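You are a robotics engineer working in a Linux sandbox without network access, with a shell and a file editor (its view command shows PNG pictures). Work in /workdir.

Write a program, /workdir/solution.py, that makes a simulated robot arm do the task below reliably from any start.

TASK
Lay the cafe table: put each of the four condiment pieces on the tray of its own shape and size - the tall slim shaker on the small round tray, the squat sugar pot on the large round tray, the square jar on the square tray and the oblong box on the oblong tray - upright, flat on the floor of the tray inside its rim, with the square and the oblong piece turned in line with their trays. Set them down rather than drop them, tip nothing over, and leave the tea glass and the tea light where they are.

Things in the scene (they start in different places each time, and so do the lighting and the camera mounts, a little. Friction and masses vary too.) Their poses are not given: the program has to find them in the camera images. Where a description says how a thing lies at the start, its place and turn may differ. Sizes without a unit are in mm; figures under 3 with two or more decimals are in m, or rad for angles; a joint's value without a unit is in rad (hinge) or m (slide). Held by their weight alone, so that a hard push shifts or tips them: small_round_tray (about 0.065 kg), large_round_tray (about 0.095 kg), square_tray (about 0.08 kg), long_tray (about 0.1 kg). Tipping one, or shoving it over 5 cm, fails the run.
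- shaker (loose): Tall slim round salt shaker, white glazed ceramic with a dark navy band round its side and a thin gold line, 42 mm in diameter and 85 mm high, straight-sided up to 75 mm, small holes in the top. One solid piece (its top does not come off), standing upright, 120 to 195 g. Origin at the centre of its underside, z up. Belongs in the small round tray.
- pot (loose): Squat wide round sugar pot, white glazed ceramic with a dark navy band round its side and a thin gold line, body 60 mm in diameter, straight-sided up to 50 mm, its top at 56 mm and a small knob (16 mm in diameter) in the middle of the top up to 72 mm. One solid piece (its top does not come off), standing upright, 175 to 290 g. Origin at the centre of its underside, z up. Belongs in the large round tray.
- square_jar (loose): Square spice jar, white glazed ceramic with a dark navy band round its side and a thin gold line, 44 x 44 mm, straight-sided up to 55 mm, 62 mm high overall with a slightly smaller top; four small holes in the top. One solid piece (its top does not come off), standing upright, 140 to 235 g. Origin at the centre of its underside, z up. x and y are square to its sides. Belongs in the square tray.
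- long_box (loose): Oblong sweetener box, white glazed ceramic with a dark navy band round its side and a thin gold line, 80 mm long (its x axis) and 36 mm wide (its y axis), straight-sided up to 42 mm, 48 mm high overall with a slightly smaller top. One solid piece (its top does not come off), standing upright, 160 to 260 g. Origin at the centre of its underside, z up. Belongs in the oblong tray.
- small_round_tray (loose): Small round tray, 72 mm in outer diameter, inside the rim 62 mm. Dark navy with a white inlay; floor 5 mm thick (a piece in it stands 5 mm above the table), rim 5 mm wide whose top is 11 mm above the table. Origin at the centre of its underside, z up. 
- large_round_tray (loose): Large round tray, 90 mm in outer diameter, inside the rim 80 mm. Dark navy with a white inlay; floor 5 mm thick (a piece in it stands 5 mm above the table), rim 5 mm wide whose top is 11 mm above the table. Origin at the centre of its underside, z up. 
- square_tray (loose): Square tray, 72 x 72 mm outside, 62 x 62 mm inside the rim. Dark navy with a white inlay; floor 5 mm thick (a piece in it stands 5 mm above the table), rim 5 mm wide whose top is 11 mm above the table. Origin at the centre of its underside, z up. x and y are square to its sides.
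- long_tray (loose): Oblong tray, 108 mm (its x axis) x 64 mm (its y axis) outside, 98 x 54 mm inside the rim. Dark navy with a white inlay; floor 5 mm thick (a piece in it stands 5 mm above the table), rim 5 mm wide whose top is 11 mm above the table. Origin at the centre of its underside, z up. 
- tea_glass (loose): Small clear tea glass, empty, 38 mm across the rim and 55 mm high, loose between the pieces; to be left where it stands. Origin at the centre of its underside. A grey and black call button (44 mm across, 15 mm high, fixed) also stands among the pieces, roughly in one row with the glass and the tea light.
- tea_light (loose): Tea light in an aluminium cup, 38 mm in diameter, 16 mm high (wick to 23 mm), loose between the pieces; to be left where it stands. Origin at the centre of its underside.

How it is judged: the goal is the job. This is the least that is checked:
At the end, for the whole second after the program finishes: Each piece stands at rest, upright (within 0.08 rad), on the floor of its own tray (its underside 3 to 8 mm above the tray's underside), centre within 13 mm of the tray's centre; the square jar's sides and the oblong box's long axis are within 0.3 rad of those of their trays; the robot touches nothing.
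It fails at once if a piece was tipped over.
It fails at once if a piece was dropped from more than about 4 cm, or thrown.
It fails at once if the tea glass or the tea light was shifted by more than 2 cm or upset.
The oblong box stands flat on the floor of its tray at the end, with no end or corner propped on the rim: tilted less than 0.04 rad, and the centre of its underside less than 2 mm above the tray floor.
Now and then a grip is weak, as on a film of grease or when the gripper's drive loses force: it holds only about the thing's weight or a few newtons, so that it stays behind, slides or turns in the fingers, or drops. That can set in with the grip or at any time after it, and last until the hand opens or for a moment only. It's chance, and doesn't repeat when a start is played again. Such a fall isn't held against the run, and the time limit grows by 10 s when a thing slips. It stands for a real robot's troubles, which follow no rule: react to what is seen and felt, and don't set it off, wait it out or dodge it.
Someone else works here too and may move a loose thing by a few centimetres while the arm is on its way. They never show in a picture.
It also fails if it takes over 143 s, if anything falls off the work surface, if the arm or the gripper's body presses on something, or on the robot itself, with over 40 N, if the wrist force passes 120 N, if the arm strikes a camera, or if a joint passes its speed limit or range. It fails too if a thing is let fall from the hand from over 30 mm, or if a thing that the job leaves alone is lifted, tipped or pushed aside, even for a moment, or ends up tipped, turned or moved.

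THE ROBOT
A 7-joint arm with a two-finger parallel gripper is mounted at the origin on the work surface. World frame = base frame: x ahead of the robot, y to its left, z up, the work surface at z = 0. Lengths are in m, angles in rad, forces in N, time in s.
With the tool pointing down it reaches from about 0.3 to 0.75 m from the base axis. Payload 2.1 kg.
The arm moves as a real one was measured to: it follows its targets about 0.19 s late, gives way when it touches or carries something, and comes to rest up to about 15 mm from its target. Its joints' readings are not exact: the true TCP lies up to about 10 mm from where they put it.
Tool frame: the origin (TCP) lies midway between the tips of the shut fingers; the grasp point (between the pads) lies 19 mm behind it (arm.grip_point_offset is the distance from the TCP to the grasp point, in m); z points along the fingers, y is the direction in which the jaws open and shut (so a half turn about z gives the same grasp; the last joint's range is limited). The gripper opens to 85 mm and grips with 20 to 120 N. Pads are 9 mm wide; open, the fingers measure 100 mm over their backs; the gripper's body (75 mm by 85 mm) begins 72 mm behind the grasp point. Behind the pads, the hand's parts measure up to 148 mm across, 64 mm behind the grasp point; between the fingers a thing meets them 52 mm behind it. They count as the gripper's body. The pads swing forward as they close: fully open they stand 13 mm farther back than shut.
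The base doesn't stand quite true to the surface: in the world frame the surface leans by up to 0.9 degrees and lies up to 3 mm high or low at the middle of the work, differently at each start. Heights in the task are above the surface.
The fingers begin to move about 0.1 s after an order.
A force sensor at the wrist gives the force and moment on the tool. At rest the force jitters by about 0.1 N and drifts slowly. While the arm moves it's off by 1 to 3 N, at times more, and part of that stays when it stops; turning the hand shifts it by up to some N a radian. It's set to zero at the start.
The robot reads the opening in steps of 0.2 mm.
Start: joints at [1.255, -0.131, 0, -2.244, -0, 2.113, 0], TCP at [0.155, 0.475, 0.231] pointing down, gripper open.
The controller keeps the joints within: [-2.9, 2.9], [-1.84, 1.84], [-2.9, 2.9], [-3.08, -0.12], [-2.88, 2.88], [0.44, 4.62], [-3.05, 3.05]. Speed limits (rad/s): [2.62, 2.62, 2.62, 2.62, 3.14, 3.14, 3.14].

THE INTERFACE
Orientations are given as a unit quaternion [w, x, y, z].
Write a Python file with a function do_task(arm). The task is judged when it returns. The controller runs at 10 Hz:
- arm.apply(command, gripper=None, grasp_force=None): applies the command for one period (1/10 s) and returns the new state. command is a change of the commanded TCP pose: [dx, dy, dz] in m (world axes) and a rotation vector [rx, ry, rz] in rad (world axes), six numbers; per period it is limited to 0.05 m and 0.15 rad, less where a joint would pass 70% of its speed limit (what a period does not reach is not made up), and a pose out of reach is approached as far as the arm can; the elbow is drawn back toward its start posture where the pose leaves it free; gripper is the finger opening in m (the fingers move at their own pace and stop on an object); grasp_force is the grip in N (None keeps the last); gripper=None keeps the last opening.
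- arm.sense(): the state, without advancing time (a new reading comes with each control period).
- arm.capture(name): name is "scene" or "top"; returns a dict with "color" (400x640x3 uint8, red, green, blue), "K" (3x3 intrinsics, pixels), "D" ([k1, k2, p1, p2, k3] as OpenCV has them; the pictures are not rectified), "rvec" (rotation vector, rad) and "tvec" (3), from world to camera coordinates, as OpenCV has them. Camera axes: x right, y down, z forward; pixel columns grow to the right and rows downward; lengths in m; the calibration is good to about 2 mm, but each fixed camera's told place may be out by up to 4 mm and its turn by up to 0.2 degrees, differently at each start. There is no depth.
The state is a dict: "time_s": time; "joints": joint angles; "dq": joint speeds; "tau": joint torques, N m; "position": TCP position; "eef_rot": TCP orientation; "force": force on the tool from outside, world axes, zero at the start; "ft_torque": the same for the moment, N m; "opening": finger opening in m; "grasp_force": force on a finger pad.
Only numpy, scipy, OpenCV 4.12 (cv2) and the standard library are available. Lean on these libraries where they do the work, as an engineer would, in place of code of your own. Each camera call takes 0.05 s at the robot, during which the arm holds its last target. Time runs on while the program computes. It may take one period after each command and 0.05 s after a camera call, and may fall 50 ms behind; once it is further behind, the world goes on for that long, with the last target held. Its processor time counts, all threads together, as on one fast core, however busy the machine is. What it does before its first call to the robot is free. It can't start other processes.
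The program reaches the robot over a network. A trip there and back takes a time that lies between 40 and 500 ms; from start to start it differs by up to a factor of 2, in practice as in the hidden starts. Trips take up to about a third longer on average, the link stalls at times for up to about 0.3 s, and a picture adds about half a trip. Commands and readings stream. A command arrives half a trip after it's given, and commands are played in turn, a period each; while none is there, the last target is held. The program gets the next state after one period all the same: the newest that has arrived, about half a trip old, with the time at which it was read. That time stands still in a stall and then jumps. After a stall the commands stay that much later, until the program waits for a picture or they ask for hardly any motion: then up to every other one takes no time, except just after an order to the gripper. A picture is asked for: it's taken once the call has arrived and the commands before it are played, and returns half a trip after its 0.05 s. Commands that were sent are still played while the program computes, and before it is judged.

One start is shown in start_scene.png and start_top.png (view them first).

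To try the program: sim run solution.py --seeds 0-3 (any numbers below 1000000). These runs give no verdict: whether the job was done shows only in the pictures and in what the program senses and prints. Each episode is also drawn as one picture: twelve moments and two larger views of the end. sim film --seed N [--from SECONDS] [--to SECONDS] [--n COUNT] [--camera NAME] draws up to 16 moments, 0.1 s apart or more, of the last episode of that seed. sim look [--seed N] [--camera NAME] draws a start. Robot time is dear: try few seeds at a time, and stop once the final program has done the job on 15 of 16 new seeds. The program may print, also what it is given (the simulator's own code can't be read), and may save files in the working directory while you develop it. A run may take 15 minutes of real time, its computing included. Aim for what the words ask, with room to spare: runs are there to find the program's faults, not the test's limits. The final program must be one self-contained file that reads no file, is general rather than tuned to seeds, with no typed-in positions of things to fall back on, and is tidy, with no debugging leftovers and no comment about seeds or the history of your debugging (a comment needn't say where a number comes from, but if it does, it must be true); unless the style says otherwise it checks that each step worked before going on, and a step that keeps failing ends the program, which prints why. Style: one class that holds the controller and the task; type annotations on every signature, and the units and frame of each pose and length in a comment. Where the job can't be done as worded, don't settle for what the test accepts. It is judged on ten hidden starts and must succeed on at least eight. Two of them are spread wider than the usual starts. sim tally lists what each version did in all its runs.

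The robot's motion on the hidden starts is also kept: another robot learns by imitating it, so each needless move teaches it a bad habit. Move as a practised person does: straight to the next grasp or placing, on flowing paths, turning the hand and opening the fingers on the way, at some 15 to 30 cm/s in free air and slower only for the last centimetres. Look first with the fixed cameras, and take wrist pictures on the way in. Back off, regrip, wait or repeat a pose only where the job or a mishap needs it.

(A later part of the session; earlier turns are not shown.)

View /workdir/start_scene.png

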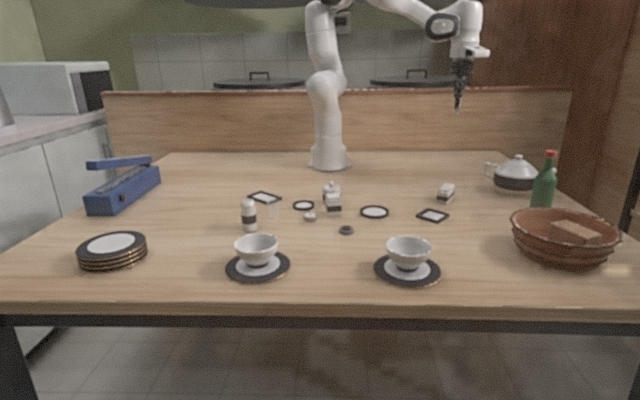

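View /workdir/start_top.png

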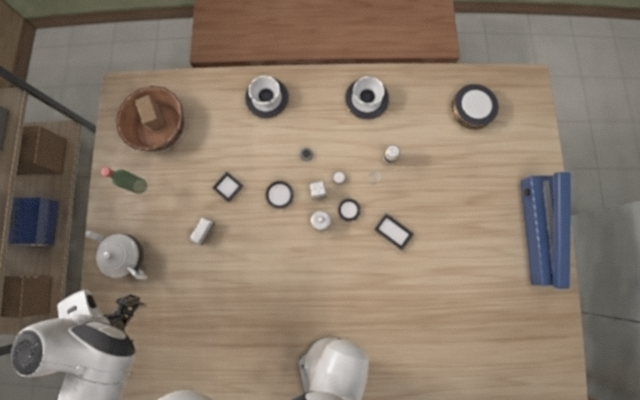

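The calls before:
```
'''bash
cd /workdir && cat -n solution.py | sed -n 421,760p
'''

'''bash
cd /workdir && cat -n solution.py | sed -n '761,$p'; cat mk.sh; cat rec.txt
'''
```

```text
   421	    if body[0][1] == DARK and body[-1][1] in (TOP, SHADED):
   422	        # A tray lies under everything else, and its near rim hides a strip of the inlay.
   423	        rim = parts[0][len(parts[0]) // 2:]
   424	        window = cv2.convexHull(0.95 * rim + 0.05 * rim.mean(axis=0))
   425	        inlay = cv2.intersectConvexConvex(polygons[1][0], window)[1]
   426	        return distance + 1.0, [polygons[0], (inlay[:, 0], body[1][1])]
   427	    return distance, polygons
   428	
   429	
   430	def corners_of(flats: Iterable[Flat]) -> Array:
   431	    """All corners (px) of some flattened bodies."""
   432	    return np.vstack([polygon for _, polygons in flats for polygon, _ in polygons])
   433	
   434	
   435	def bounds(view: Record, pixels: Array, margin: float) -> Box:
   436	    """The box round some pixels, with a margin (px), cut to the picture."""
   437	    limit = np.array(view.seen.shape[::-1])
   438	    low = np.clip(pixels.min(axis=0) - margin, 0, limit - 2).astype(int)
   439	    high = np.clip(pixels.max(axis=0) + margin + 1, low + 2, limit).astype(int)
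   440	    return low[0], low[1], high[0], high[1]
   441	
   442	
   443	def crop(image: Array, box: Box) -> Array:
   444	    """The part of an image inside a box."""
   445	    return image[box[1]:box[3], box[0]:box[2]]
   446	
   447	
   448	def flats_in(view: Record, box: Box, bodies: list[Body]) -> list[Flat]:
   449	    """Those of the bodies (table frame, m) that come near a box, flattened."""
   450	    if not bodies:
   451	        return []
   452	    anchors = project(view, np.array([body[-1][0][0] for body in bodies]))
   453	    near = ((anchors > np.array(box[:2]) - 50) & (anchors < np.array(box[2:]) + 50)).all(axis=1)
   454	    return [flatten(view, body) for body, is_near in zip(bodies, near) if is_near]
   455	
   456	
   457	def draw(view: Record, box: Box, flats: Iterable[Flat]) -> Array:
   458	    """The share of each paint in each pixel of a box, blurred as the camera blurs."""
   459	    width, height = box[2] - box[0], box[3] - box[1]
   460	    canvas = np.zeros((height * SUPERSAMPLING, width * SUPERSAMPLING, 3), np.uint8)
   461	    origin = np.array(box[:2]) - 0.5 + 0.5 / SUPERSAMPLING
   462	    for _, polygons in sorted(flats, key=lambda flat: -flat[0]):
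   463	        for polygon, paint in polygons:
   464	            fine = np.rint((polygon - origin) * (16 * SUPERSAMPLING)).astype(np.int32)
   465	            cv2.fillConvexPoly(canvas, fine, paint, shift=4)
   466	    shares = cv2.resize(canvas, (width, height), interpolation=cv2.INTER_AREA)
   467	    return cv2.GaussianBlur(shares.astype(np.float32) / 255, (0, 0), BLUR[view.name])
   468	
   469	
   470	def expected(view: Record, box: Box, shares: Array) -> Array:
   471	    """The features that a drawing gives over the empty scene, in the paints' usual colours."""
   472	    bare = 1 - shares @ np.ones((3, 1))
   473	    return bare * crop(view.background, box) + shares @ COLOURS[view.name]
   474	
   475	
   476	def misfit(view: Record, box: Box, flats: list[Flat]) -> Array:
   477	    """Picture less drawing, in units of the noise, with the colours adapted to the light."""
   478	    shares, seen = draw(view, box, flats), crop(view.seen, box).reshape(-1, 1)
   479	    residual = seen * (crop(view.features, box) - expected(view, box, shares)).reshape(-1, 2)
   480	    shares = shares.reshape(-1, 3)
   481	    basis = seen * np.c_[shares, 1 - shares @ np.ones(3)]
   482	    adaption = np.linalg.solve(basis.T @ basis + 15 * np.eye(4), basis.T @ residual)
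   483	    return ((residual - basis @ adaption) / NOISE).ravel()
   484	
   485	
   486	def fit(view: Record, build: Callable[[Array], list[Body]], others: list[Body], steps: Array,
   487	        spread: Array, box: Box | None = None) -> tuple[Array, Array]:
   488	    """The change at which `build` (table frame) best explains a view, and its covariance.
   489	
   490	    `steps` each move the drawing by about half a pixel; `spread` is the change's likely size.
   491	    """
   492	    box = box or bounds(view, corners_of(flatten(view, body) for body in build(0 * steps)), 5)
   493	    fixed = flats_in(view, box, others)
   494	
   495	    def residual(count: Array) -> Array:
   496	        """The misfit after a number of steps, and what that change costs."""
   497	        flats = [flatten(view, body) for body in build(count * steps)]
   498	        return np.r_[misfit(view, box, fixed + flats), 2 * count * steps / spread]
   499	
   500	    ones = np.ones(len(steps))
   501	    result = least_squares(residual, 0 * ones, lambda count: slopes(residual, count, ones),
   502	                           loss="soft_l1", max_nfev=7, ftol=5e-3, x_scale=3.0)
   503	    # Neighbouring pixels err together, so about four of them count as one.
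   504	    covariance = 4 * np.linalg.inv(result.jac.T @ result.jac + 1e-6 * np.diag(ones))
   505	    return result.x * steps, covariance * np.outer(steps, steps)
   506	
   507	
   508	def agreement(view: Record, bodies: list[Body], others: list[Body]) -> tuple[float, float]:
   509	    """How well bodies (table frame) account for what the others leave unexplained round them, as
   510	    a correlation from -1 to 1; and the share of them that is in sight."""
   511	    flats = [flatten(view, body) for body in bodies]
   512	    box = bounds(view, corners_of(flats), 3)
   513	    fixed = flats_in(view, box, others)
   514	    present, absent, alone, empty = (expected(view, box, draw(view, box, group)) / NOISE
   515	                                     for group in (fixed + flats, fixed, flats, []))
   516	    changed = (np.abs(present - absent).sum(axis=2) > 0.3).astype(np.float32)
   517	    weight = (crop(view.seen, box) * cv2.dilate(changed, np.ones((3, 3))))[..., None]
   518	    predicted, observed = weight * (present - absent), weight * (crop(view.features, box) / NOISE - absent)
   519	    # Shade darkens a thing as a whole, so only the pattern of the brightness counts.
   520	    patterns = [image - weight * (1, 0) * image.sum(axis=(0, 1)) / (weight.sum() + 1e-6)
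   521	                for image in (predicted, observed)]
   522	    noise = 0.2 * np.linalg.norm(patterns[0]) + 1e-6  # keeps a faint likeness from counting
   523	    match = np.sum(patterns[0] * patterns[1]) / (np.linalg.norm(patterns[0]) + 1e-6) / np.hypot(np.linalg.norm(patterns[1]), noise)
   524	    return match, np.sum(predicted ** 2) / (np.sum((alone - empty) ** 2) + 1e-6)
   525	
   526	
   527	def best_match(view: Record, name: str, near: Array, places: Array, others: list[Body]) -> Array:
   528	    """The pose, at one of the places (table frame, m) round `near`, that best explains a view."""
   529	    yaws = near[3] + np.arange(0, SHAPES[name].period - 0.01, np.pi / 10) if SHAPES[name].period else near[3:]
   530	    flats = [flatten(view, standing(name, np.r_[near[:3], yaw])) for yaw in yaws]
   531	    middle = np.array([0, 0, near[2] + SHAPES[name].height / 2])
   532	    origin, pixels = project(view, near[:3] * (1, 1, 0) + middle), project(view, places + middle)
   533	    corners = corners_of(flats)
   534	    stencil = tuple(np.r_[corners.min(axis=0) - 2, corners.max(axis=0) + 4].astype(int))
   535	    box = bounds(view, pixels, np.abs(corners - origin).max() + 6)
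   536	    fixed = flats_in(view, box, others)
   537	    in_front = draw(view, box, [flat for flat in fixed if flat[0] < flats[0][0]]).sum(axis=2)
   538	    seen = crop(view.seen, box) * np.clip(1 - in_front, 0, 1)
   539	    unexplained = crop(view.features, box) - expected(view, box, draw(view, box, fixed))
   540	    unexplained = (seen[..., None] * unexplained / NOISE).astype(np.float32)
   541	    lookup = (pixels - origin + stencil[:2] - box[:2]).astype(np.float32)[None]
   542	    scores = []
   543	    for flat in flats:
   544	        template = (draw(view, stencil, [flat]) @ (COLOURS[view.name] - WOOD) / NOISE).astype(np.float32)
   545	        power = np.sum(template ** 2, axis=2)
   546	        score = (cv2.matchTemplate(unexplained, template, cv2.TM_CCORR)
   547	                 / np.sqrt(cv2.matchTemplate(seen, power, cv2.TM_CCORR) + 0.05 * power.sum()))
   548	        scores.append(cv2.remap(score, lookup, None, cv2.INTER_LINEAR)[0])
   549	    turn, place = np.unravel_index(np.argmax(scores), np.shape(scores))
   550	    return np.r_[places[place, :2], near[2], yaws[turn]]
   551	
   552	
   553	def white_blobs(view: Record, shrink: int = 0) -> list[Array]:
   554	    """The convex outlines (px) of the white things in a view, each cut back by `shrink` (px)."""
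   555	    white = cv2.GaussianBlur(view.features[..., 1], (0, 0), 0.7) > 0.17
   556	    cores = cv2.distanceTransform(white.astype(np.uint8), cv2.DIST_L2, 5) > shrink
   557	    contours, _ = cv2.findContours(cores.astype(np.uint8), cv2.RETR_EXTERNAL, cv2.CHAIN_APPROX_NONE)
   558	    hulls = [cv2.convexHull(contour)[:, 0] for contour in contours]
   559	    return [hull for hull in hulls if cv2.contourArea(hull) >= max(6 - shrink, 0) ** 2]
   560	
   561	
   562	def hide(view: Record, points: Array) -> None:
   563	    """Mark as unseen what a convex solid (table frame, m) covers in a view."""
   564	    cv2.fillConvexPoly(view.seen, cv2.convexHull(np.rint(project(view, points)).astype(np.int32)), 0)
   565	
   566	
   567	def hide_crockery(top: Record, scene: Record) -> None:
   568	    """Mark as unseen the cups beyond the work area, their saucers, and what they cover."""
   569	    for blob in white_blobs(top):
   570	        rim = back_project(top, blob, CROCKERY_HEIGHT)
   571	        width = np.ptp(rim[:, 1])
   572	        centre = np.array([rim[:, 0].max() - width / 2, rim[:, 1].min() + width / 2, 0.0])
   573	        if centre[0] > WORK_AREA[1, 0] - 0.02 and 0.07 < width < 0.16:
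   574	            hide(top, centre + outline((1.7 * width,) * 2, 0, 0))
   575	            hide(scene, centre + np.vstack([outline((width + 0.012,) * 2, 0, z)
   576	                                            for z in (0, CROCKERY_HEIGHT)]))
   577	
   578	
   579	def hide_arm(view: Record, links: Array) -> None:
   580	    """Mark as unseen what the arm, with these link frames (table frame), covers from above."""
   581	    # Balls along the arm: link, centre in its frame (m), radius (m).
   582	    balls = ((0, (0, 0, -0.3), 0.12), (1, (0, 0, 0), 0.13), (3, (0, 0, 0), 0.12),
   583	             (4, (0, 0, -0.25), 0.075), (4, (0, 0.07, -0.08), 0.065), (4, (0, 0.035, 0), 0.095),
   584	             (6, (0, 0, -0.04), 0.05), (7, (0.03, 0, -0.21), 0.075), (7, (0, 0, -0.09), 0.075))
   585	    rings = [transform(links[link], np.array(centre)) + outline((2.2 * radius,) * 2, 0, 0)
   586	             for link, centre, radius in balls]
   587	    for pair in zip(rings, rings[1:]):
   588	        hide(view, np.vstack(pair))
   589	
   590	
   591	def identify(top: Record, shrinks: Sequence[int]) -> dict[str, Array]:
   592	    """Rough poses of the trays, the pieces and the tea light, from the white blobs seen above,
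   593	    cut back by each of `shrinks` (px) to part those that touch. Empty unless all are found."""
   594	    names, blobs, centres = TRAYS + PIECES + ("tea_light",), [], []
   595	    for blob in (blob for shrink in shrinks for blob in white_blobs(top, shrink)):
   596	        centre = back_project(top, np.array(cv2.minAreaRect(blob)[0]), 0.04)[0]
   597	        if in_work_area(centre) and all(np.linalg.norm(centre - other) > 0.015 for other in centres):
   598	            blobs.append(blob)
   599	            centres.append(centre)
   600	    if len(blobs) < len(names):
   601	        return {}
   602	    likeness, poses = np.zeros((len(blobs), len(names))), {}
   603	    for row, blob in enumerate(blobs):
   604	        for column, name in enumerate(names):
   605	            edge = back_project(top, blob, 0.8 * SHAPES[name].height)[:, :2].astype(np.float32)
   606	            centre, (width, length), angle = cv2.minAreaRect(edge)
   607	            poses[row, column] = np.r_[centre, 0, np.radians(angle + 90 * (length > width))]
   608	            likeness[row, column] = agreement(top, [standing(name, poses[row, column])], [])[0]
   609	    rows, columns = linear_sum_assignment(likeness, maximize=True)
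   610	    if likeness[rows, columns].min() < PRESENT:
   611	        return {}
   612	    return {names[column]: poses[row, column] for row, column in zip(rows, columns)}
   613	
   614	
   615	def glass_evidence(view: Record, places: Array, others: list[Body]) -> Array:
   616	    """How much each place (table frame, m) looks like the glass: faintly blue, ringed from above."""
   617	    pixels = project(view, places + (0, 0, SHAPES["tea_glass"].height / 2))
   618	    box = bounds(view, pixels, 12)
   619	    covered = cv2.dilate(draw(view, box, flats_in(view, box, others)).sum(axis=2), np.ones((3, 3)))
   620	    free = crop(view.seen, box) * (covered < 0.05)
   621	    brightness, blueness = cv2.split(crop(view.features, box))
   622	    grain = cv2.blur(free * np.clip(blueness, -0.03, 0.03), (61, 1)) / (cv2.blur(free, (61, 1)) + 1e-3)
   623	    width = int(0.035 / pixel_size(view, places.mean(axis=0))) | 1
   624	    size = (width, width if view.name == "top" else int(1.7 * width) | 1)
   625	    patch = cv2.getStructuringElement(cv2.MORPH_ELLIPSE, size).astype(np.float32)
   626	    evidence = cv2.filter2D(free * np.clip(blueness - grain, -0.05, 0.05), -1, patch / patch.sum())
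   627	    if view.name == "top":
   628	        lines = free * np.clip(cv2.medianBlur(brightness, 5) - brightness, -0.04, 0.04)
   629	        ring = cv2.circle(np.zeros_like(patch), (width // 2,) * 2, width // 2, 1.0)
   630	        evidence += cv2.filter2D(lines, -1, ring / ring.sum())
   631	    return cv2.remap(evidence, (pixels - box[:2]).astype(np.float32)[None], None, cv2.INTER_LINEAR)[0]
   632	
   633	
   634	def find_dark_disc(view: Record, rim: Array) -> tuple[Array, float]:
   635	    """The shift (px) that lays a rim (px) on a dark disc's edge, and the contrast across it."""
   636	    outward = rim - rim.mean(axis=0)
   637	    outward /= np.linalg.norm(outward, axis=1, keepdims=True)
   638	    best = np.zeros(2)
   639	    for pitch in (1.0, 0.125):
   640	        shifts = best + pitch * np.mgrid[-9:10, -9:10].reshape(2, -1).T
   641	        inner, outer = (cv2.remap(view.grey, (shifts[:, None] + rim + side * outward).astype(np.float32),
   642	                                  None, cv2.INTER_CUBIC) for side in (-1.0, 1.0))
   643	        contrast = np.tanh(2 * (outer - inner) / (outer + inner + 1)).mean(axis=1)
   644	        best = shifts[contrast.argmax()]
   645	    return best, contrast.max()
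   646	
   647	
   648	class TableLayer:
   649	    """The arm's controller and the task of laying the table."""
   650	
   651	    def __init__(self, arm: Any) -> None:
   652	        self.arm = arm
   653	        self.state: dict[str, Any] = arm.sense()
   654	        # What is known of the cameras, the arm and the things.
   655	        self.cameras: dict[str, Record] = {}
   656	        self.errors = np.zeros(len(ERROR_SPREAD))
   657	        self.covariance = np.diag(ERROR_SPREAD ** 2)
   658	        self.poses: dict[str, Array] = {}  # of all things that are not in the hand
   659	        self.lost: set[str] = set()  # things that are no longer where self.poses has them
   660	        self.unchecked: set[str] = set()  # things let go or missed, and not seen since
   661	        self.load: Record | None = None  # the piece in the hand
   662	        self.unloaded = 0.0  # N, the upward force read with an empty hand
   663	        self.cap_sightings = 0
   664	        self.half_trip = 0.25  # s, the shortest seen on the link
   665	        # The controller.
   666	        self.joints: Array = self.state["joints"].copy()  # rad, where the arm is meant to be
   667	        self.command = link_frames(self.joints)[7]  # world frame of the last target sent
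   668	        self.pose = pose_of(self.command)  # where the hand is meant to be
   669	        self.offset = twist(downward(self.pose), self.command)  # twist, table frame to readings
   670	        self.trim = np.zeros(6)  # world twist that cancels what tracking error is left
   671	        self.rubbing = np.zeros(7)  # the way each joint last moved, from -1 to 1
   672	        self.trail = deque([self.command] * 7, maxlen=7)  # the latest world frames aimed for
   673	        self.opening = MAX_OPENING  # m, as last ordered
   674	
   675	    # ------------------------------------------------------------ calibration
   676	
   677	    def camera_error(self, name: str, errors: Array) -> Array:
   678	        """The motion (world frame) that takes a camera from its told place to its true one."""
   679	        centre, error = self.cameras[name].centre, errors[CAMERA_ERROR[name]]
   680	        return rigid(centre + error[:3], error[3:]) @ rigid(-centre)
   681	
   682	    def table_frame(self, errors: Array) -> Array:
   683	        """The table frame in the world."""
   684	        height, *lean = errors[TABLE_ERROR]
   685	        middle = np.r_[WORK_AREA.mean(axis=0), 0]
   686	        surface = rigid(middle + (0, 0, height), (*lean, 0)) @ rigid(-middle)
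   687	        return self.camera_error("top", errors) @ surface
   688	
   689	    def aimed(self, view: Record, errors: Array | None = None) -> Record:
   690	        """A view with the frame from table to camera that the given, or the learnt, errors imply."""
   691	        errors = self.errors if errors is None else errors
   692	        true = self.cameras[view.name].told @ np.linalg.inv(self.camera_error(view.name, errors))
   693	        return Record(**{**vars(view), "frame": true @ self.table_frame(errors)})
   694	
   695	    def links(self, joints: Array, errors: Array | None = None) -> Array:
   696	        """The true link and tool frames (table frame) when the joints read these angles (rad)."""
   697	        errors = self.errors if errors is None else errors
   698	        return np.linalg.inv(self.table_frame(errors)) @ link_frames(joints + errors[JOINT_ERROR])
   699	
   700	    def learn(self, view: Record, point: Locator, shift: Array, noise: Array) -> None:
   701	        """Kalman update: a point shows `shift` (px) off its predicted place, with a covariance of
   702	        `noise` (px^2). Outliers are ignored."""
   703	        gradient = slopes(lambda errors: project(self.aimed(view, errors), point(errors))[0],
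   704	                          self.errors, 0.1 * ERROR_SPREAD)
   705	        smear = gradient[:, JOINT_ERROR] @ view.smear
   706	        total = gradient @ self.covariance @ gradient.T + noise + np.outer(smear, smear)
   707	        if shift @ np.linalg.solve(total, shift) < 25:
   708	            gain = self.covariance @ gradient.T @ np.linalg.inv(total)
   709	            self.errors = self.errors + gain @ shift
   710	            self.covariance = self.covariance - gain @ total @ gain.T
   711	
   712	    def learn_from_bodies(self, view: Record, bodies: list[Body], others: list[Body],
   713	                          point: Locator, doubt: float, box: Box | None = None) -> None:
   714	        """Learn from where bodies round a point show in a view, to within `doubt` (m) at best."""
   715	        view, centre = self.aimed(view), point(self.errors)
   716	        axes, pixel = view.frame[:2, :3], pixel_size(view, centre)
   717	        shift, covariance = fit(view, lambda shift: [placed(rigid(shift @ axes), body) for body in bodies],
   718	                                others, np.full(2, pixel / 2), np.full(2, 0.03), box)
   719	        self.learn(view, point, project(view, centre + shift @ axes)[0] - project(view, centre)[0],
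   720	                   (covariance + doubt ** 2 * np.eye(2)) / pixel ** 2)
   721	
   722	    def learn_from_tray(self, top: Record, scene: Record, name: str) -> None:
   723	        """Learn from where the scene camera shows a tray that the top camera has located."""
   724	        z = SHAPES[name].height
   725	        pixel = project(top, raised(self.poses[name], z)[:3])
   726	
   727	        def point(errors: Array) -> Array:
   728	            """The tray's centre (table frame, m)."""
   729	            return back_project(self.aimed(top, errors), pixel, z)[0]
   730	
   731	        body = standing(name, np.r_[point(self.errors)[:2], self.poses[name][2:]])
   732	        if agreement(self.aimed(scene), [body], self.things(name))[1] > 0.5:
   733	            self.learn_from_bodies(scene, [body], self.things(name), point, 0.0006)
   734	
   735	    def learn_from_gripper(self, scene: Record) -> None:
   736	        """Learn from where the scene camera shows the gripper."""
   737	        tool = self.links(scene.joints)[7]
   738	        span = np.mgrid[-0.04:0.04:2j, -0.075:0.075:2j, -0.14:-0.02:2j].reshape(3, -1).T
   739	        self.learn_from_bodies(
   740	            scene, self.gripper(scene), self.things() + self.carried(scene),
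   741	            lambda errors: transform(self.links(scene.joints, errors)[7], HAND_CENTRE),
   742	            0.0012, bounds(scene, project(self.aimed(scene), transform(tool, span)), 2))
   743	
   744	    def learn_from_cap(self, top: Record) -> None:
   745	        """Learn from where the top camera shows the cap on the wrist."""
   746	        angles = np.arange(32) * np.pi / 16
   747	        disc = CAP_RADIUS * np.c_[np.cos(angles), 0 * angles, np.sin(angles)]
   748	        cap = self.links(top.joints)[5] @ rigid(CAP_CENTRE, (0, 0, -CAP_TILT))
   749	        shift, contrast = find_dark_disc(top, project(self.aimed(top), transform(cap, disc)))
   750	        if contrast > 0.25:
   751	            doubt = 0.001 / pixel_size(top, cap[:3, 3])
   752	            self.learn(top, lambda errors: transform(self.links(top.joints, errors)[5], np.array(CAP_CENTRE)),
   753	                       shift, doubt ** 2 * np.eye(2))
   754	            self.cap_sightings += 1
   755	
   756	    # ------------------------------------------------------------ seeing
   757	
   758	    def capture(self, name: str) -> Record:
   759	        """Take a picture, and note how the arm stood at that moment."""
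   760	        before = self.arm.sense()
```

```text
   761	        picture = self.arm.capture(name)
   762	        after = self.state = self.arm.sense()
   763	        colour = picture["color"].astype(np.float32)
   764	        if name not in self.cameras:
   765	            told = rigid(picture["tvec"], picture["rvec"])
   766	            camera = self.cameras[name] = Record(
   767	                name=name, K=picture["K"], D=picture["D"], told=told, frame=told,
   768	                centre=np.linalg.inv(told)[:3, 3], seen=np.ones(colour.shape[:2], np.float32),
   769	                background=np.full((*colour.shape[:2], 2), WOOD, np.float32))
   770	            camera.wood = wood_colour(camera, colour)
   771	        # Three half trips and the camera's 0.05 s lie between the readings, more after a stall;
   772	        # the picture is about half a trip older than the second.
   773	        span = max(after["time_s"] - before["time_s"], 0.06)
   774	        self.half_trip = min(self.half_trip, (span - 0.05) / 3)
   775	        motion = CubicHermiteSpline([-span, 0], [before["joints"], after["joints"]], [before["dq"], after["dq"]])
   776	        moment, camera = -self.half_trip - PICTURE_AGE, self.cameras[name]
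   777	        view = Record(**vars(camera), features=features(colour, camera.wood), joints=motion(moment),
   778	                      grey=cv2.cvtColor(colour, cv2.COLOR_RGB2GRAY), opening=after["opening"],
   779	                      smear=0.02 * motion(moment, 1))  # rad, for doubt about that moment
   780	        return self.aimed(view)
   781	
   782	    def things(self, *left_out: str) -> list[Body]:
   783	        """How the things on the table look (table frame, m)."""
   784	        return [self.body(name, pose) for name, pose in self.poses.items()
   785	                if name not in left_out and name not in self.lost and name != "tea_glass"]
   786	
   787	    def body(self, name: str, pose: Array) -> Body:
   788	        """How a thing looks at a pose (table frame, m); a piece shades the inlay that it stands on."""
   789	        body = standing(name, pose)
   790	        if name in TRAYS and any(np.linalg.norm((self.poses[piece] - pose)[:2]) < 0.02
   791	                                 for piece in PIECES if piece in self.poses):
   792	            return [body[0], (body[1][0], SHADED)]
   793	        return body
   794	
   795	    def gripper(self, view: Record) -> list[Body]:
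   796	        """How the gripper looks in a view (table frame, m)."""
   797	        tool = self.links(view.joints)[7]
   798	        return [placed(tool, body) for body in hand_model(view.opening)]
   799	
   800	    def carried(self, view: Record, in_tool: Array | None = None) -> list[Body]:
   801	        """How the load looks (table frame, m), at its known or a given frame in the tool frame."""
   802	        if not self.load:
   803	            return []
   804	        in_tool = self.load.frame if in_tool is None else in_tool
   805	        return [placed(self.links(view.joints)[7] @ in_tool, thing_model(self.load.name))]
   806	
   807	    def fit_pose(self, view: Record, name: str, pose: Array, others: list[Body]) -> tuple[Array, Array]:
   808	        """A thing's pose refined in a view, and the standard deviations of its x and y (m)."""
   809	        free = np.eye(4)[[0, 1, 3] if SHAPES[name].period else [0, 1]]
   810	        steps = free @ (0.004 if view.name == "scene" else 0.0015, 0.0015, 0, 0.07)
   811	        change, covariance = fit(view, lambda change: [self.body(name, pose + change @ free)], others,
   812	                                 steps, free @ (0.02, 0.02, 0, 0.2))
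   813	        return pose + change @ free, np.sqrt(np.diag(covariance)[:2])
   814	
   815	    def survey(self) -> None:
   816	        """Find everything on the table, and bring the two cameras into line."""
   817	        top, scene = self.capture("top"), self.capture("scene")
   818	        self.poses = identify(top, [0]) or identify(top, [0, 3, 4, 5, 6])
   819	        if not self.poses:
   820	            raise RuntimeError("the top camera does not show all the pieces and trays")
   821	        hide_crockery(top, scene)
   822	        for name in TRAYS:
   823	            self.poses[name] = self.fit_pose(top, name, self.poses[name], self.things(name))[0]
   824	        for name in TRAYS:
   825	            self.learn_from_tray(top, scene, name)
   826	        first, top, scene = top, self.aimed(top), self.aimed(scene)
   827	        for name, pose in self.poses.items():
   828	            pose[:2] = back_project(top, project(first, pose[:3]), 0)[0, :2]
   829	        self.tell_look_alikes_apart(top, scene)
   830	        for name in PIECES:
   831	            self.poses[name] = self.fit_pose(top, name, self.poses[name], self.things(name))[0]
   832	        self.poses["button"] = best_match(top, "button", self.poses["tea_light"], self.free_places(), self.things())
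   833	        places = self.free_places()
   834	        evidence = sum(glass_evidence(view, places, self.things()) for view in (top, scene))
   835	        self.poses["tea_glass"] = np.r_[places[evidence.argmax()], 0]
   836	        for view in (top, scene):
   837	            box = (0, 0, *view.seen.shape[::-1])
   838	            covered = np.zeros_like(view.seen, np.uint8)
   839	            for flat in flats_in(view, box, self.things()):
   840	                cv2.fillConvexPoly(covered, cv2.convexHull(corners_of([flat]).astype(np.int32)), 1)
   841	            view.background[:] = view.features
   842	            view.background[cv2.dilate(covered, np.ones((7, 7))) > 0] = WOOD
   843	
   844	    def tell_look_alikes_apart(self, top: Record, scene: Record) -> None:
   845	        """Give the three small white things the names that best explain both views."""
   846	        rest, blobs = self.things(*LOOK_ALIKES), {name: self.poses[name] for name in LOOK_ALIKES}
   847	        options = {}
   848	        for blob, pose in blobs.items():
   849	            pixel = project(top, raised(pose, 0.8 * SHAPES[blob].height)[:3])
   850	            for name in LOOK_ALIKES:
   851	                options[name, blob] = np.r_[back_project(top, pixel, 0.8 * SHAPES[name].height)[0, :2], pose[2:]]
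   852	        spots = [(view, box, flats_in(view, box, rest)) for view in (top, scene) for pose in blobs.values()
   853	                 for box in [bounds(view, project(view, pose[:3] + [(0, 0, 0), (0, 0, 0.085)]), 12)]]
   854	
   855	        def cost(order: Sequence[str]) -> float:
   856	            """The misfit when the look-alikes stand on the blobs in this order."""
   857	            bodies = [standing(name, options[name, blob]) for name, blob in zip(LOOK_ALIKES, order)]
   858	            return sum(np.sum(misfit(view, box, fixed + flats_in(view, box, bodies)) ** 2)
   859	                       for view, box, fixed in spots)
   860	
   861	        for name, blob in zip(LOOK_ALIKES, min(permutations(LOOK_ALIKES), key=cost)):
   862	            self.poses[name] = options[name, blob]
   863	
   864	    def free_places(self) -> Array:
   865	        """Places in the work area (table frame, m) where nothing known stands."""
   866	        places = grid(*WORK_AREA, 0.005)
   867	        free = in_work_area(places)
   868	        for name, pose in self.poses.items():
   869	            free &= np.linalg.norm(places - pose[:3], axis=1) > SHAPES[name].size[1] / 2 + 0.018
   870	        return places[free]
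   871	
   872	    def support_height(self, name: str, pose: Array) -> float:
   873	        """The height (table frame, m) of what a thing at a pose stands on."""
   874	        on_tray = any(np.linalg.norm(pose[:2] - self.poses[tray][:2]) < SHAPES[tray].size[1] / 2
   875	                      for tray in TRAYS)
   876	        return TRAY_FLOOR if name in PIECES and on_tray else 0.0
   877	
   878	    def track(self, view: Record, name: str, closely: bool, reach: float = 0.08) -> bool:
   879	        """Check a thing against a view, seeking it within `reach` (m). True if it has moved."""
   880	        view, known = self.aimed(view), self.poses[name]
   881	        others = self.things(name) + (self.gripper(view) + self.carried(view) if view.name == "scene" else [])
   882	        match, in_sight = agreement(view, [self.body(name, known)], others)
   883	        doubted = name in self.lost or name in self.unchecked
   884	        if not closely and (in_sight < 0.7 or (match > CERTAIN and not doubted)):
   885	            return False
   886	        places = grid(known[:2] - reach, known[:2] + reach, max(0.002, reach / 60))
   887	        guess = best_match(view, name, known, places, others)
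   888	        starts = [known]
   889	        if np.linalg.norm((guess - known)[:2]) > 0.006 or abs(guess[3] - known[3]) > 0.1:
   890	            guess[2] = self.support_height(name, guess)
   891	            starts += [np.r_[guess[:3], yaw] for yaw in dict.fromkeys((known[3], guess[3]))]
   892	        fits = [self.fit_pose(view, name, start, others) for start in starts]
   893	        flats = [flatten(view, self.body(name, pose)) for pose, _ in fits]
   894	        box = bounds(view, corners_of(flats), 4)
   895	        fixed = flats_in(view, box, others)
   896	        # Each further start supposes more change, so it must fit clearly better.
   897	        costs = [np.sum(np.hypot(1, misfit(view, box, fixed + [flat]))) + 12 * rank for rank, flat in enumerate(flats)]
   898	        pose, spread = fits[np.argmin(costs)]
   899	        match, in_sight = agreement(view, [self.body(name, pose)], others)
   900	        doubt = np.hypot(spread, (0.002, 0.0014) if view.name == "scene" else 0.0008)
   901	        moved = np.linalg.norm((pose - known)[:2] / doubt) > 3.5
   902	        moved |= name in TRAYS and abs(wrap(pose[3] - known[3], SHAPES[name].period)) > 0.15
   903	        adopt = moved or name in self.lost or (doubted and view.name == "top")
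   904	        if in_sight < 0.2 and not adopt:
   905	            return False
   906	        if match < (PRESENT if adopt else PRESENT / 2) or (adopt and doubt.max() > 0.004):
   907	            (self.lost if closely else self.unchecked).add(name)
   908	            return False
   909	        if adopt:
   910	            self.poses[name] = raised(pose, self.support_height(name, pose))
   911	        self.lost.discard(name)
   912	        self.unchecked.discard(name)
   913	        return moved
   914	
   915	    def look_from_above(self) -> Record:
   916	        """Take a top picture: learn from the cap, and check the things that the arm leaves in sight."""
   917	        top = self.capture("top")
   918	        self.learn_from_cap(top)
   919	        top.seen = top.seen.copy()
   920	        hide_arm(top, self.links(top.joints))
   921	        for name in TRAYS + PIECES + ("tea_light",):
   922	            if name in self.poses and name not in self.lost:
   923	                self.track(top, name, closely=False)
   924	        return top
   925	
   926	    def look_from_the_side(self, name: str) -> bool:
   927	        """Take a scene picture on the way down to a thing. True if it is where it was thought to be."""
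   928	        scene = self.capture("scene")
   929	        if not self.cap_sightings:
   930	            self.learn_from_cap(self.capture("top"))
   931	        self.learn_from_gripper(scene)
   932	        miss = twist(link_frames(self.state["joints"])[7], self.trail[-1])
   933	        if np.linalg.norm(miss[:2]) > 0.009 and np.linalg.norm(self.hand_velocity()) < 0.015:
   934	            # The arm has come to rest well off its path: part of a command was not carried out.
   935	            self.command = displaced(self.command, -miss)
   936	        if self.load:
   937	            self.inspect_load(self.aimed(scene))
   938	        return not self.track(scene, name, closely=True) and name not in self.lost
   939	
   940	    def inspect_load(self, scene: Record) -> None:
   941	        """See whether the load has slid down or turned between the fingers."""
   942	        load, shape = self.load, SHAPES[self.load.name]
   943	        pads = np.array([0, 0, (shape.tips - shape.wall) / 2])  # m, tool frame: middle of the contact
   944	
   945	        def slipped(change: Array) -> Array:
   946	            """The load's frame in the tool frame after a slide (m) and a turn (rad) about the pads."""
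   947	            return rigid(pads + (0, 0, change[0]), (0, change[1], 0)) @ rigid(-pads) @ load.gripped
   948	
   949	        def likeness(change: Array) -> float:
   950	            """How well the picture bears out a slide and a turn."""
   951	            return agreement(scene, self.carried(scene, slipped(change)), others)[0]
   952	
   953	        others = self.things() + self.gripper(scene)
   954	        start = max((np.array([slide, 0.0]) for slide in np.arange(0, LONGEST_SLIDE, 0.007)), key=likeness)
   955	        if not start.any() and not load.weak_readings and likeness(start) > PRESENT:
   956	            return
   957	        change = start + fit(scene, lambda change: self.carried(scene, slipped(start + change)), others,
   958	                             np.array([0.0015, 0.08]), np.array([0.02, 0.1]))[0]
   959	        if likeness(change) < likeness(change * (1, 0)) + 0.1:
   960	            change[1] = 0.0
   961	        if change[0] > (0.001 if load.weak_readings else 0.005) or change[1]:
   962	            print(f"the {load.name} has shifted in the fingers")
   963	            load.frame = slipped(np.maximum(change, (0, -np.inf)))
   964	            load.drop = transform(load.frame, outline(shape.size, shape.period, 0))[:, 2].max()
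   965	
   966	    def find_again(self, name: str) -> None:
   967	        """Seek a thing from the side; failing that, from above with the arm out of the way."""
   968	        self.track(self.capture("scene"), name, closely=True)
   969	        for reach in (0.08, 0.16, 0.3):
   970	            if name in self.lost:
   971	                self.travel(self.lookout(name, reach))
   972	                self.track(self.look_from_above(), name, closely=True, reach=reach)
   973	        if name in self.lost:
   974	            raise RuntimeError(f"the {name} is nowhere to be seen standing")
   975	
   976	    def lookout(self, name: str, reach: float) -> Array:
   977	        """The nearest hand pose that bares the table round a thing for about `reach` (m)."""
   978	        view = self.aimed(self.cameras["top"])
   979	        ring = self.poses[name][:3] + outline((2 * reach,) * 2, 0, 0)
   980	        box, height = bounds(view, project(view, ring), 0), max(self.pose[2], self.cruise_height())
   981	        candidates = [np.array([radius * np.cos(bearing), radius * np.sin(bearing), height, self.pose[3]])
   982	                      for radius in (0.36, 0.48) for bearing in np.arange(-0.9, 1.0, 0.15)
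   983	                      if abs(self.pose[3] - bearing) < WRIST_RANGE + 0.3]
   984	
   985	        def cost(pose: Array) -> float:
< truncated lines 226-403 >
..., GRIP_PLAY)), poses)[:, None]
  1164	                                 + crowding(puts, hand_parts(jaw_opening(name, RELEASE_PLAY)), poses)
  1165	                                 + 0.12 * np.abs(takes[:, 3:] - puts[:, 3])
  1166	                                 + 0.01 * np.abs(puts[:, 3]))
  1167	
  1168	        plans = []
  1169	        for order in permutations(waiting):
  1170	            hand, total, steps = self.pose, 0.0, []
  1171	            for index, name in enumerate(order):
  1172	                takes, puts, costs = options(name, frozenset(order[:index]))
  1173	                costs = costs + 0.08 * np.abs(takes[:, 3:] - hand[3])
  1174	                take, put = np.unravel_index(costs.argmin(), costs.shape)
  1175	                total += costs.min() + np.linalg.norm(takes[take, :2] - hand[:2])
  1176	                hand = puts[put]
  1177	                steps.append((name, takes[take, 3], hand[3]))
  1178	            plans.append((total, steps[0]))
  1179	        return min(plans)[1]
  1180	
  1181	    def over(self, name: str, pose: Array, yaw: float, z: float) -> Array:
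  1182	        """The hand pose at height z (table frame, m) that suits a piece at a pose, near a yaw (rad)."""
  1183	        yaw += wrap(pose[3] - yaw, SHAPES[name].period)
  1184	        in_tool = self.load.frame[:3, 3] if self.load else np.zeros(3)
  1185	        return np.r_[pose[:2] - transform(downward(np.array([0, 0, 0, yaw])), in_tool)[:2], z, yaw]
  1186	
  1187	    def take(self, name: str, yaw: float) -> bool:
  1188	        """Go to a piece and grip it with the hand near a yaw (rad). False if that failed."""
  1189	        shape, opening = SHAPES[name], jaw_opening(name, GRIP_PLAY)
  1190	        hover = self.poses[name][2] + shape.height + HOVER_OVER_PIECE - tip_setback(opening)
  1191	        self.travel(self.over(name, self.poses[name], yaw, hover), opening)
  1192	        if not self.look_from_the_side(name):
  1193	            print(f"the {name} has been moved")
  1194	            return False
  1195	        goal = self.over(name, self.poses[name], yaw, self.poses[name][2] + grip_height(name))
  1196	        self.unloaded = self.state["force"][2]
  1197	        if not self.follow(self.descent(goal, 0.003), lambda: self.state["force"][2] > self.unloaded + 8):
  1198	            print(f"the fingers met something on the way down to the {name}")
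  1199	            return self.back_off(name, hover)
  1200	        pose = self.poses.pop(name)
  1201	        if not self.grip(name):
  1202	            self.poses[name] = pose
  1203	            return self.back_off(name, hover)
  1204	        hand = self.hand_pose()
  1205	        along, _, drop = transform(np.linalg.inv(downward(hand)), pose[:3])
  1206	        frame = downward(np.array([along, 0, drop, 0]))
  1207	        # gripped, frame: the piece in the tool frame when taken and now; drop: how far (m) it
  1208	        # reaches below the TCP; origin: its pose when taken; weak_readings: the low pad forces
  1209	        # read in a row, which stays at 1 once there has been one.
  1210	        self.load = Record(name=name, gripped=frame, frame=frame, drop=drop, origin=pose, weak_readings=0)
  1211	        return True
  1212	
  1213	    def grip(self, name: str) -> bool:
  1214	        """Shut the fingers on a piece, looking over the table meanwhile; afresh if the grip is
  1215	        weak. False, with the fingers open again, if they do not hold it."""
  1216	        width = SHAPES[name].size[1]
  1217	        for _ in range(2):
  1218	            self.opening = 0.0
  1219	            self.hold()
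  1220	            self.look_from_above()
  1221	            touching: set[float] = set()  # times (s) of the readings with the jaws at the piece
  1222	            for _ in range(12):
  1223	                self.hold(in_contact=True)
  1224	                if self.state["opening"] < width + 0.003:
  1225	                    touching.add(self.state["time_s"])
  1226	                if self.state["grasp_force"] > FIRM_GRIP or len(touching) > 3:
  1227	                    break
  1228	            square = abs(self.state["opening"] - width) < 0.004
  1229	            if square and self.state["grasp_force"] > FIRM_GRIP:
  1230	                return True
  1231	            print(f"the grip on the {name} is {'weak' if square else 'askew'}")
  1232	            self.let_go(jaw_opening(name, GRIP_PLAY))
  1233	            if not square:
  1234	                break
  1235	        return False
  1236	
  1237	    def back_off(self, name: str, z: float) -> bool:
  1238	        """Give up a try on a piece: rise to a TCP height (table frame, m) and doubt its place."""
  1239	        self.rise(z)
  1240	        self.lost.add(name)
  1241	        return False
  1242	
  1243	    def let_go(self, opening: float) -> None:
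  1244	        """Open the fingers to an opening (m), looking over the table meanwhile."""
  1245	        self.opening = opening
  1246	        self.hold(in_contact=True)
  1247	        self.look_from_above()
  1248	        for _ in range(12):
  1249	            if self.state["opening"] > opening - 0.008:
  1250	                return
  1251	            self.hold(in_contact=True)
  1252	        raise RuntimeError("the fingers do not open")
  1253	
  1254	    def set_down(self, yaw: float) -> bool:
  1255	        """Carry the load to its tray and stand it there, the hand near a yaw (rad). False if it slipped."""
  1256	        name, tray = self.load.name, TRAY_OF[self.load.name]
  1257	        for _ in range(ATTEMPTS):
  1258	            if tray in self.lost:
  1259	                self.find_again(tray)
  1260	            hover = self.over(name, self.seat(name), yaw, TRAY_FLOOR + self.load.drop + HOVER_OVER_TRAY)
  1261	            arrived = self.travel(hover, stop=self.grip_failing)
  1262	            if not arrived and not self.load_lost():
  1263	                if np.linalg.norm((hover - self.pose)[:2]) > 0.08:
  1264	                    return self.put_aside()
  1265	                self.travel(raised(hover, hover[2] + LONGEST_SLIDE / 2), stop=self.load_lost)
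  1266	            if self.load_lost():
  1267	                return self.note_loss()
  1268	            if not self.look_from_the_side(tray):
  1269	                print(f"the {tray} has been moved")
  1270	                continue
  1271	            goal = self.over(name, self.seat(name), yaw, TRAY_FLOOR + self.load.drop)
  1272	            borne = self.touch_down(goal, 0.016 if self.load.weak_readings else 0.008)
  1273	            if self.load_lost():
  1274	                return self.note_loss()
  1275	            if borne and self.on_tray_floor(goal):
  1276	                self.release()
  1277	                return True
  1278	            print(f"the {name} did not come down on the floor of its tray")
  1279	            self.rise(hover[2])
  1280	        raise RuntimeError(f"the {name} could not be stood in its tray")
  1281	
  1282	    def put_aside(self) -> bool:
  1283	        """Stand a slipping load on the nearest free spot, to take it afresh. Always False."""
  1284	        load = self.load
  1285	        print(f"the grip on the {load.name} is weak")
  1286	        spots = np.array([np.r_[place[:2], load.drop, self.pose[3]] for place in
  1287	                          grid(self.pose[:2] - 0.12, self.pose[:2] + 0.12, 0.015) if in_work_area(place)]
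  1288	                         + [self.over(load.name, load.origin, self.pose[3], load.origin[2] + load.drop)])
  1289	        parts = hand_parts(jaw_opening(load.name, GRIP_PLAY), load)
  1290	        costs = np.linalg.norm((spots - self.pose)[:, :2], axis=1)
  1291	        costs[:-1] += 0.02 + crowding(spots[:-1], parts, self.poses)
  1292	        goal = spots[costs.argmin()]
  1293	        if costs.min() > 0.02:
  1294	            self.travel(raised(goal, self.pose[2]), stop=self.load_lost)
  1295	        slow = np.clip(self.pose[2] - goal[2] - 0.005, 0.0, LONGEST_SLIDE)
  1296	        borne = not self.load_lost() and self.touch_down(goal, slow)
  1297	        if self.load_lost():
  1298	            return self.note_loss()
  1299	        if not borne:
  1300	            raise RuntimeError(f"the {load.name} found nothing to stand on")
  1301	        self.release()
  1302	        return False
  1303	
  1304	    def touch_down(self, goal: Array, slow: float) -> bool:
  1305	        """Lower the load toward a hand pose, creeping the last `slow` (m). True once it is borne."""
  1306	        weight = SHAPES[self.load.name].weight
  1307	        hanging = np.clip(self.state["force"][2], self.unloaded - 1.4 * weight, self.unloaded - 0.6 * weight)
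  1308	
  1309	        def support() -> float:
  1310	            """The upward force (N) that has come on since the load hung free."""
  1311	            return self.state["force"][2] - hanging
  1312	
  1313	        self.follow(self.descent(raised(goal, goal[2] - 0.003), slow + 0.003),
  1314	                    lambda: support() > 6 or self.load_lost())
  1315	        lowest = self.load.gripped[2, 3] - 0.007
  1316	        for _ in range(40):
  1317	            # The force is unsure while the arm moves, so an early touch must be a plain one, at rest.
  1318	            z = self.hand_pose()[2]
  1319	            if support() > (3.0 if z > goal[2] + 0.004 else 1.5) and abs(self.hand_velocity()[2]) < 0.012:
  1320	                return True
  1321	            if self.load_lost() or z < lowest:
  1322	                break
  1323	            self.step(raised(self.pose, self.pose[2] - 0.0015 * (support() < 4)), np.zeros(4), in_contact=True)
  1324	        # Between weak fingers a load that stands may slide up instead of pushing back.
  1325	        return self.hand_pose()[2] < goal[2] and self.load.weak_readings > 0
  1326	
  1327	    def on_tray_floor(self, goal: Array) -> bool:
  1328	        """Whether the load, meant for a hand pose, has met its tray's floor and not the rim."""
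  1329	        if self.hand_pose()[2] - goal[2] < 0.0035:
  1330	            return True
  1331	        # It stopped early: either it has slid down in the fingers, or it is over the rim.
  1332	        name = self.load.name
  1333	        in_place = self.look_from_the_side(TRAY_OF[name])
  1334	        miss = self.hand_pose() - self.over(name, self.seat(name), goal[3], goal[2])
  1335	        return in_place and bool(np.linalg.norm(miss[:2]) < 0.006)
  1336	
  1337	    def release(self) -> None:
  1338	        """Stop pressing, and let go of the load where it stands."""
  1339	        load, hand = self.load, self.hand_pose()
  1340	        self.load, self.pose = None, raised(self.pose, hand[2])
  1341	        pose = np.r_[transform(downward(hand), load.frame[:3, 3]), hand[3]]
  1342	        self.poses[load.name] = raised(pose, self.support_height(load.name, pose))
  1343	        self.unchecked.add(load.name)
  1344	        self.let_go(jaw_opening(load.name, RELEASE_PLAY))
  1345	
  1346	    def note_loss(self) -> bool:
  1347	        """Record that the load has left the hand about here. Always False."""
  1348	        name, hand = self.load.name, self.hand_pose()
  1349	        print(f"the {name} slipped out of the fingers")
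  1350	        self.load, self.poses[name] = None, raised(hand, self.support_height(name, hand))
  1351	        self.rise(self.cruise_height() + 0.02)
  1352	        self.lost.add(name)
  1353	        return False
  1354	
  1355	    def waiting(self) -> list[str]:
  1356	        """The pieces that are not on their trays, after seeking whatever has gone astray."""
  1357	        for name in TRAYS + PIECES:
  1358	            if name in self.lost:
  1359	                self.find_again(name)
  1360	        return [name for name in PIECES if not self.seated(name)]
  1361	
  1362	    def finish(self) -> list[str]:
  1363	        """Lift the hand clear and look once more. Returns the pieces that are still not in place."""
  1364	        parts = hand_parts(self.opening)
  1365	        self.rise(passing_height(self.pose[None], parts, self.poses, 0.04)[0] + 0.03)
  1366	        scene = self.capture("scene")
  1367	        for name in TRAYS + PIECES:
  1368	            self.track(scene, name, closely=name in self.unchecked)
  1369	        return self.waiting()
  1370	
  1371	    def run(self) -> None:
  1372	        """Do the job."""
  1373	        self.survey()
  1374	        tries = dict.fromkeys(PIECES, 0)
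  1375	        while waiting := self.waiting() or self.finish():
  1376	            name, take_yaw, put_yaw = self.plan(waiting)
  1377	            tries[name] += 1
  1378	            if tries[name] > ATTEMPTS + 2:
  1379	                raise RuntimeError(f"the {name} is still not on its tray after {tries[name] - 1} tries")
  1380	            if self.take(name, take_yaw):
  1381	                self.set_down(put_yaw)
  1382	        print("all four pieces stand on their trays")
  1383	
  1384	
  1385	def do_task(arm: Any) -> None:
  1386	    """Lay the table, or say why that could not be done."""
  1387	    try:
  1388	        TableLayer(arm).run()
  1389	    except RuntimeError as reason:
  1390	        print(f"stopped: {reason}")
#!/bin/bash
(cat solution.py rec.txt; echo "EXTRA=${2:-1}") > dev.py; sim run dev.py --seeds $1


import pickle as _p, time as _t, traceback as _tb, os as _os
class _Rec:
    def __init__(s,a): s.a=a; s.log=[]; s.T=None
    def sense(s): r=s.a.sense(); s.log.append(('sense',r)); return r
    def capture(s,n): r=s.a.capture(n); s.log.append(('capture',n,r,s.T.errors.copy(),{k:v.copy() for k,v in s.T.poses.items()},dict(vars(s.T.load)) if s.T.load else None)); return r
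    def apply(s,m,**k): r=s.a.apply(m,**k); s.log.append(('apply',r,m,k,s.T.pose.copy(),s.T.errors)); return r
def do_task(arm):
    r=_Rec(arm); T=r.T=TableLayer(r); pr=print
    np.set_printoptions(precision=1,suppress=True,linewidth=200)
    def P(*a): r.log.append(('print',r.a.sense()['time_s'],a)); pr(round(r.a.sense()['time_s'],1),*a)
    globals()['print']=P
    ol=T.learn
    def learn(view,pt,shift,noise): r.log.append(('learn',view.name,shift,np.sqrt(np.diag(noise)))); ol(view,pt,shift,noise)
    T.learn=learn
    td=T.touch_down
    def touch(goal,sl): k=td(goal,sl); P('touch',T.load.name,k,(T.hand_pose()-goal)*1e3,'along',round(T.load.frame[0,3]*1e3,1),'drop',round((T.load.drop-grip_height(T.load.name))*1e3,1)); return k
    T.touch_down=touch
    try: T.run()
    except Exception: P(_tb.format_exc()[-700:])
    t_end=r.a.sense()['time_s']
    if not T.load and EXTRA:
        T.travel(np.array([.2,.42,.22,1.1])); top=T.capture('top'); T.lost.clear()
        P0={n:T.fit_pose(top,n,T.poses[n],T.things(n))[0] for n in PIECES+TRAYS}
        pr('final',*[f"{n} {(P0[n]-P0[t])[:2]*1e3} {wrap(P0[n][3]-P0[t][3],SHAPES[n].period):.2f};" for n,t in TRAY_OF.items()])
    g=T.cameras['top'].centre; name='data/run_%d_%s.pkl'%(int(_t.time())%100000,'%.0f'%(g[0]*1e4)); pr(name)
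    _p.dump(r.log,open('/workdir/'+name,'wb'))
```

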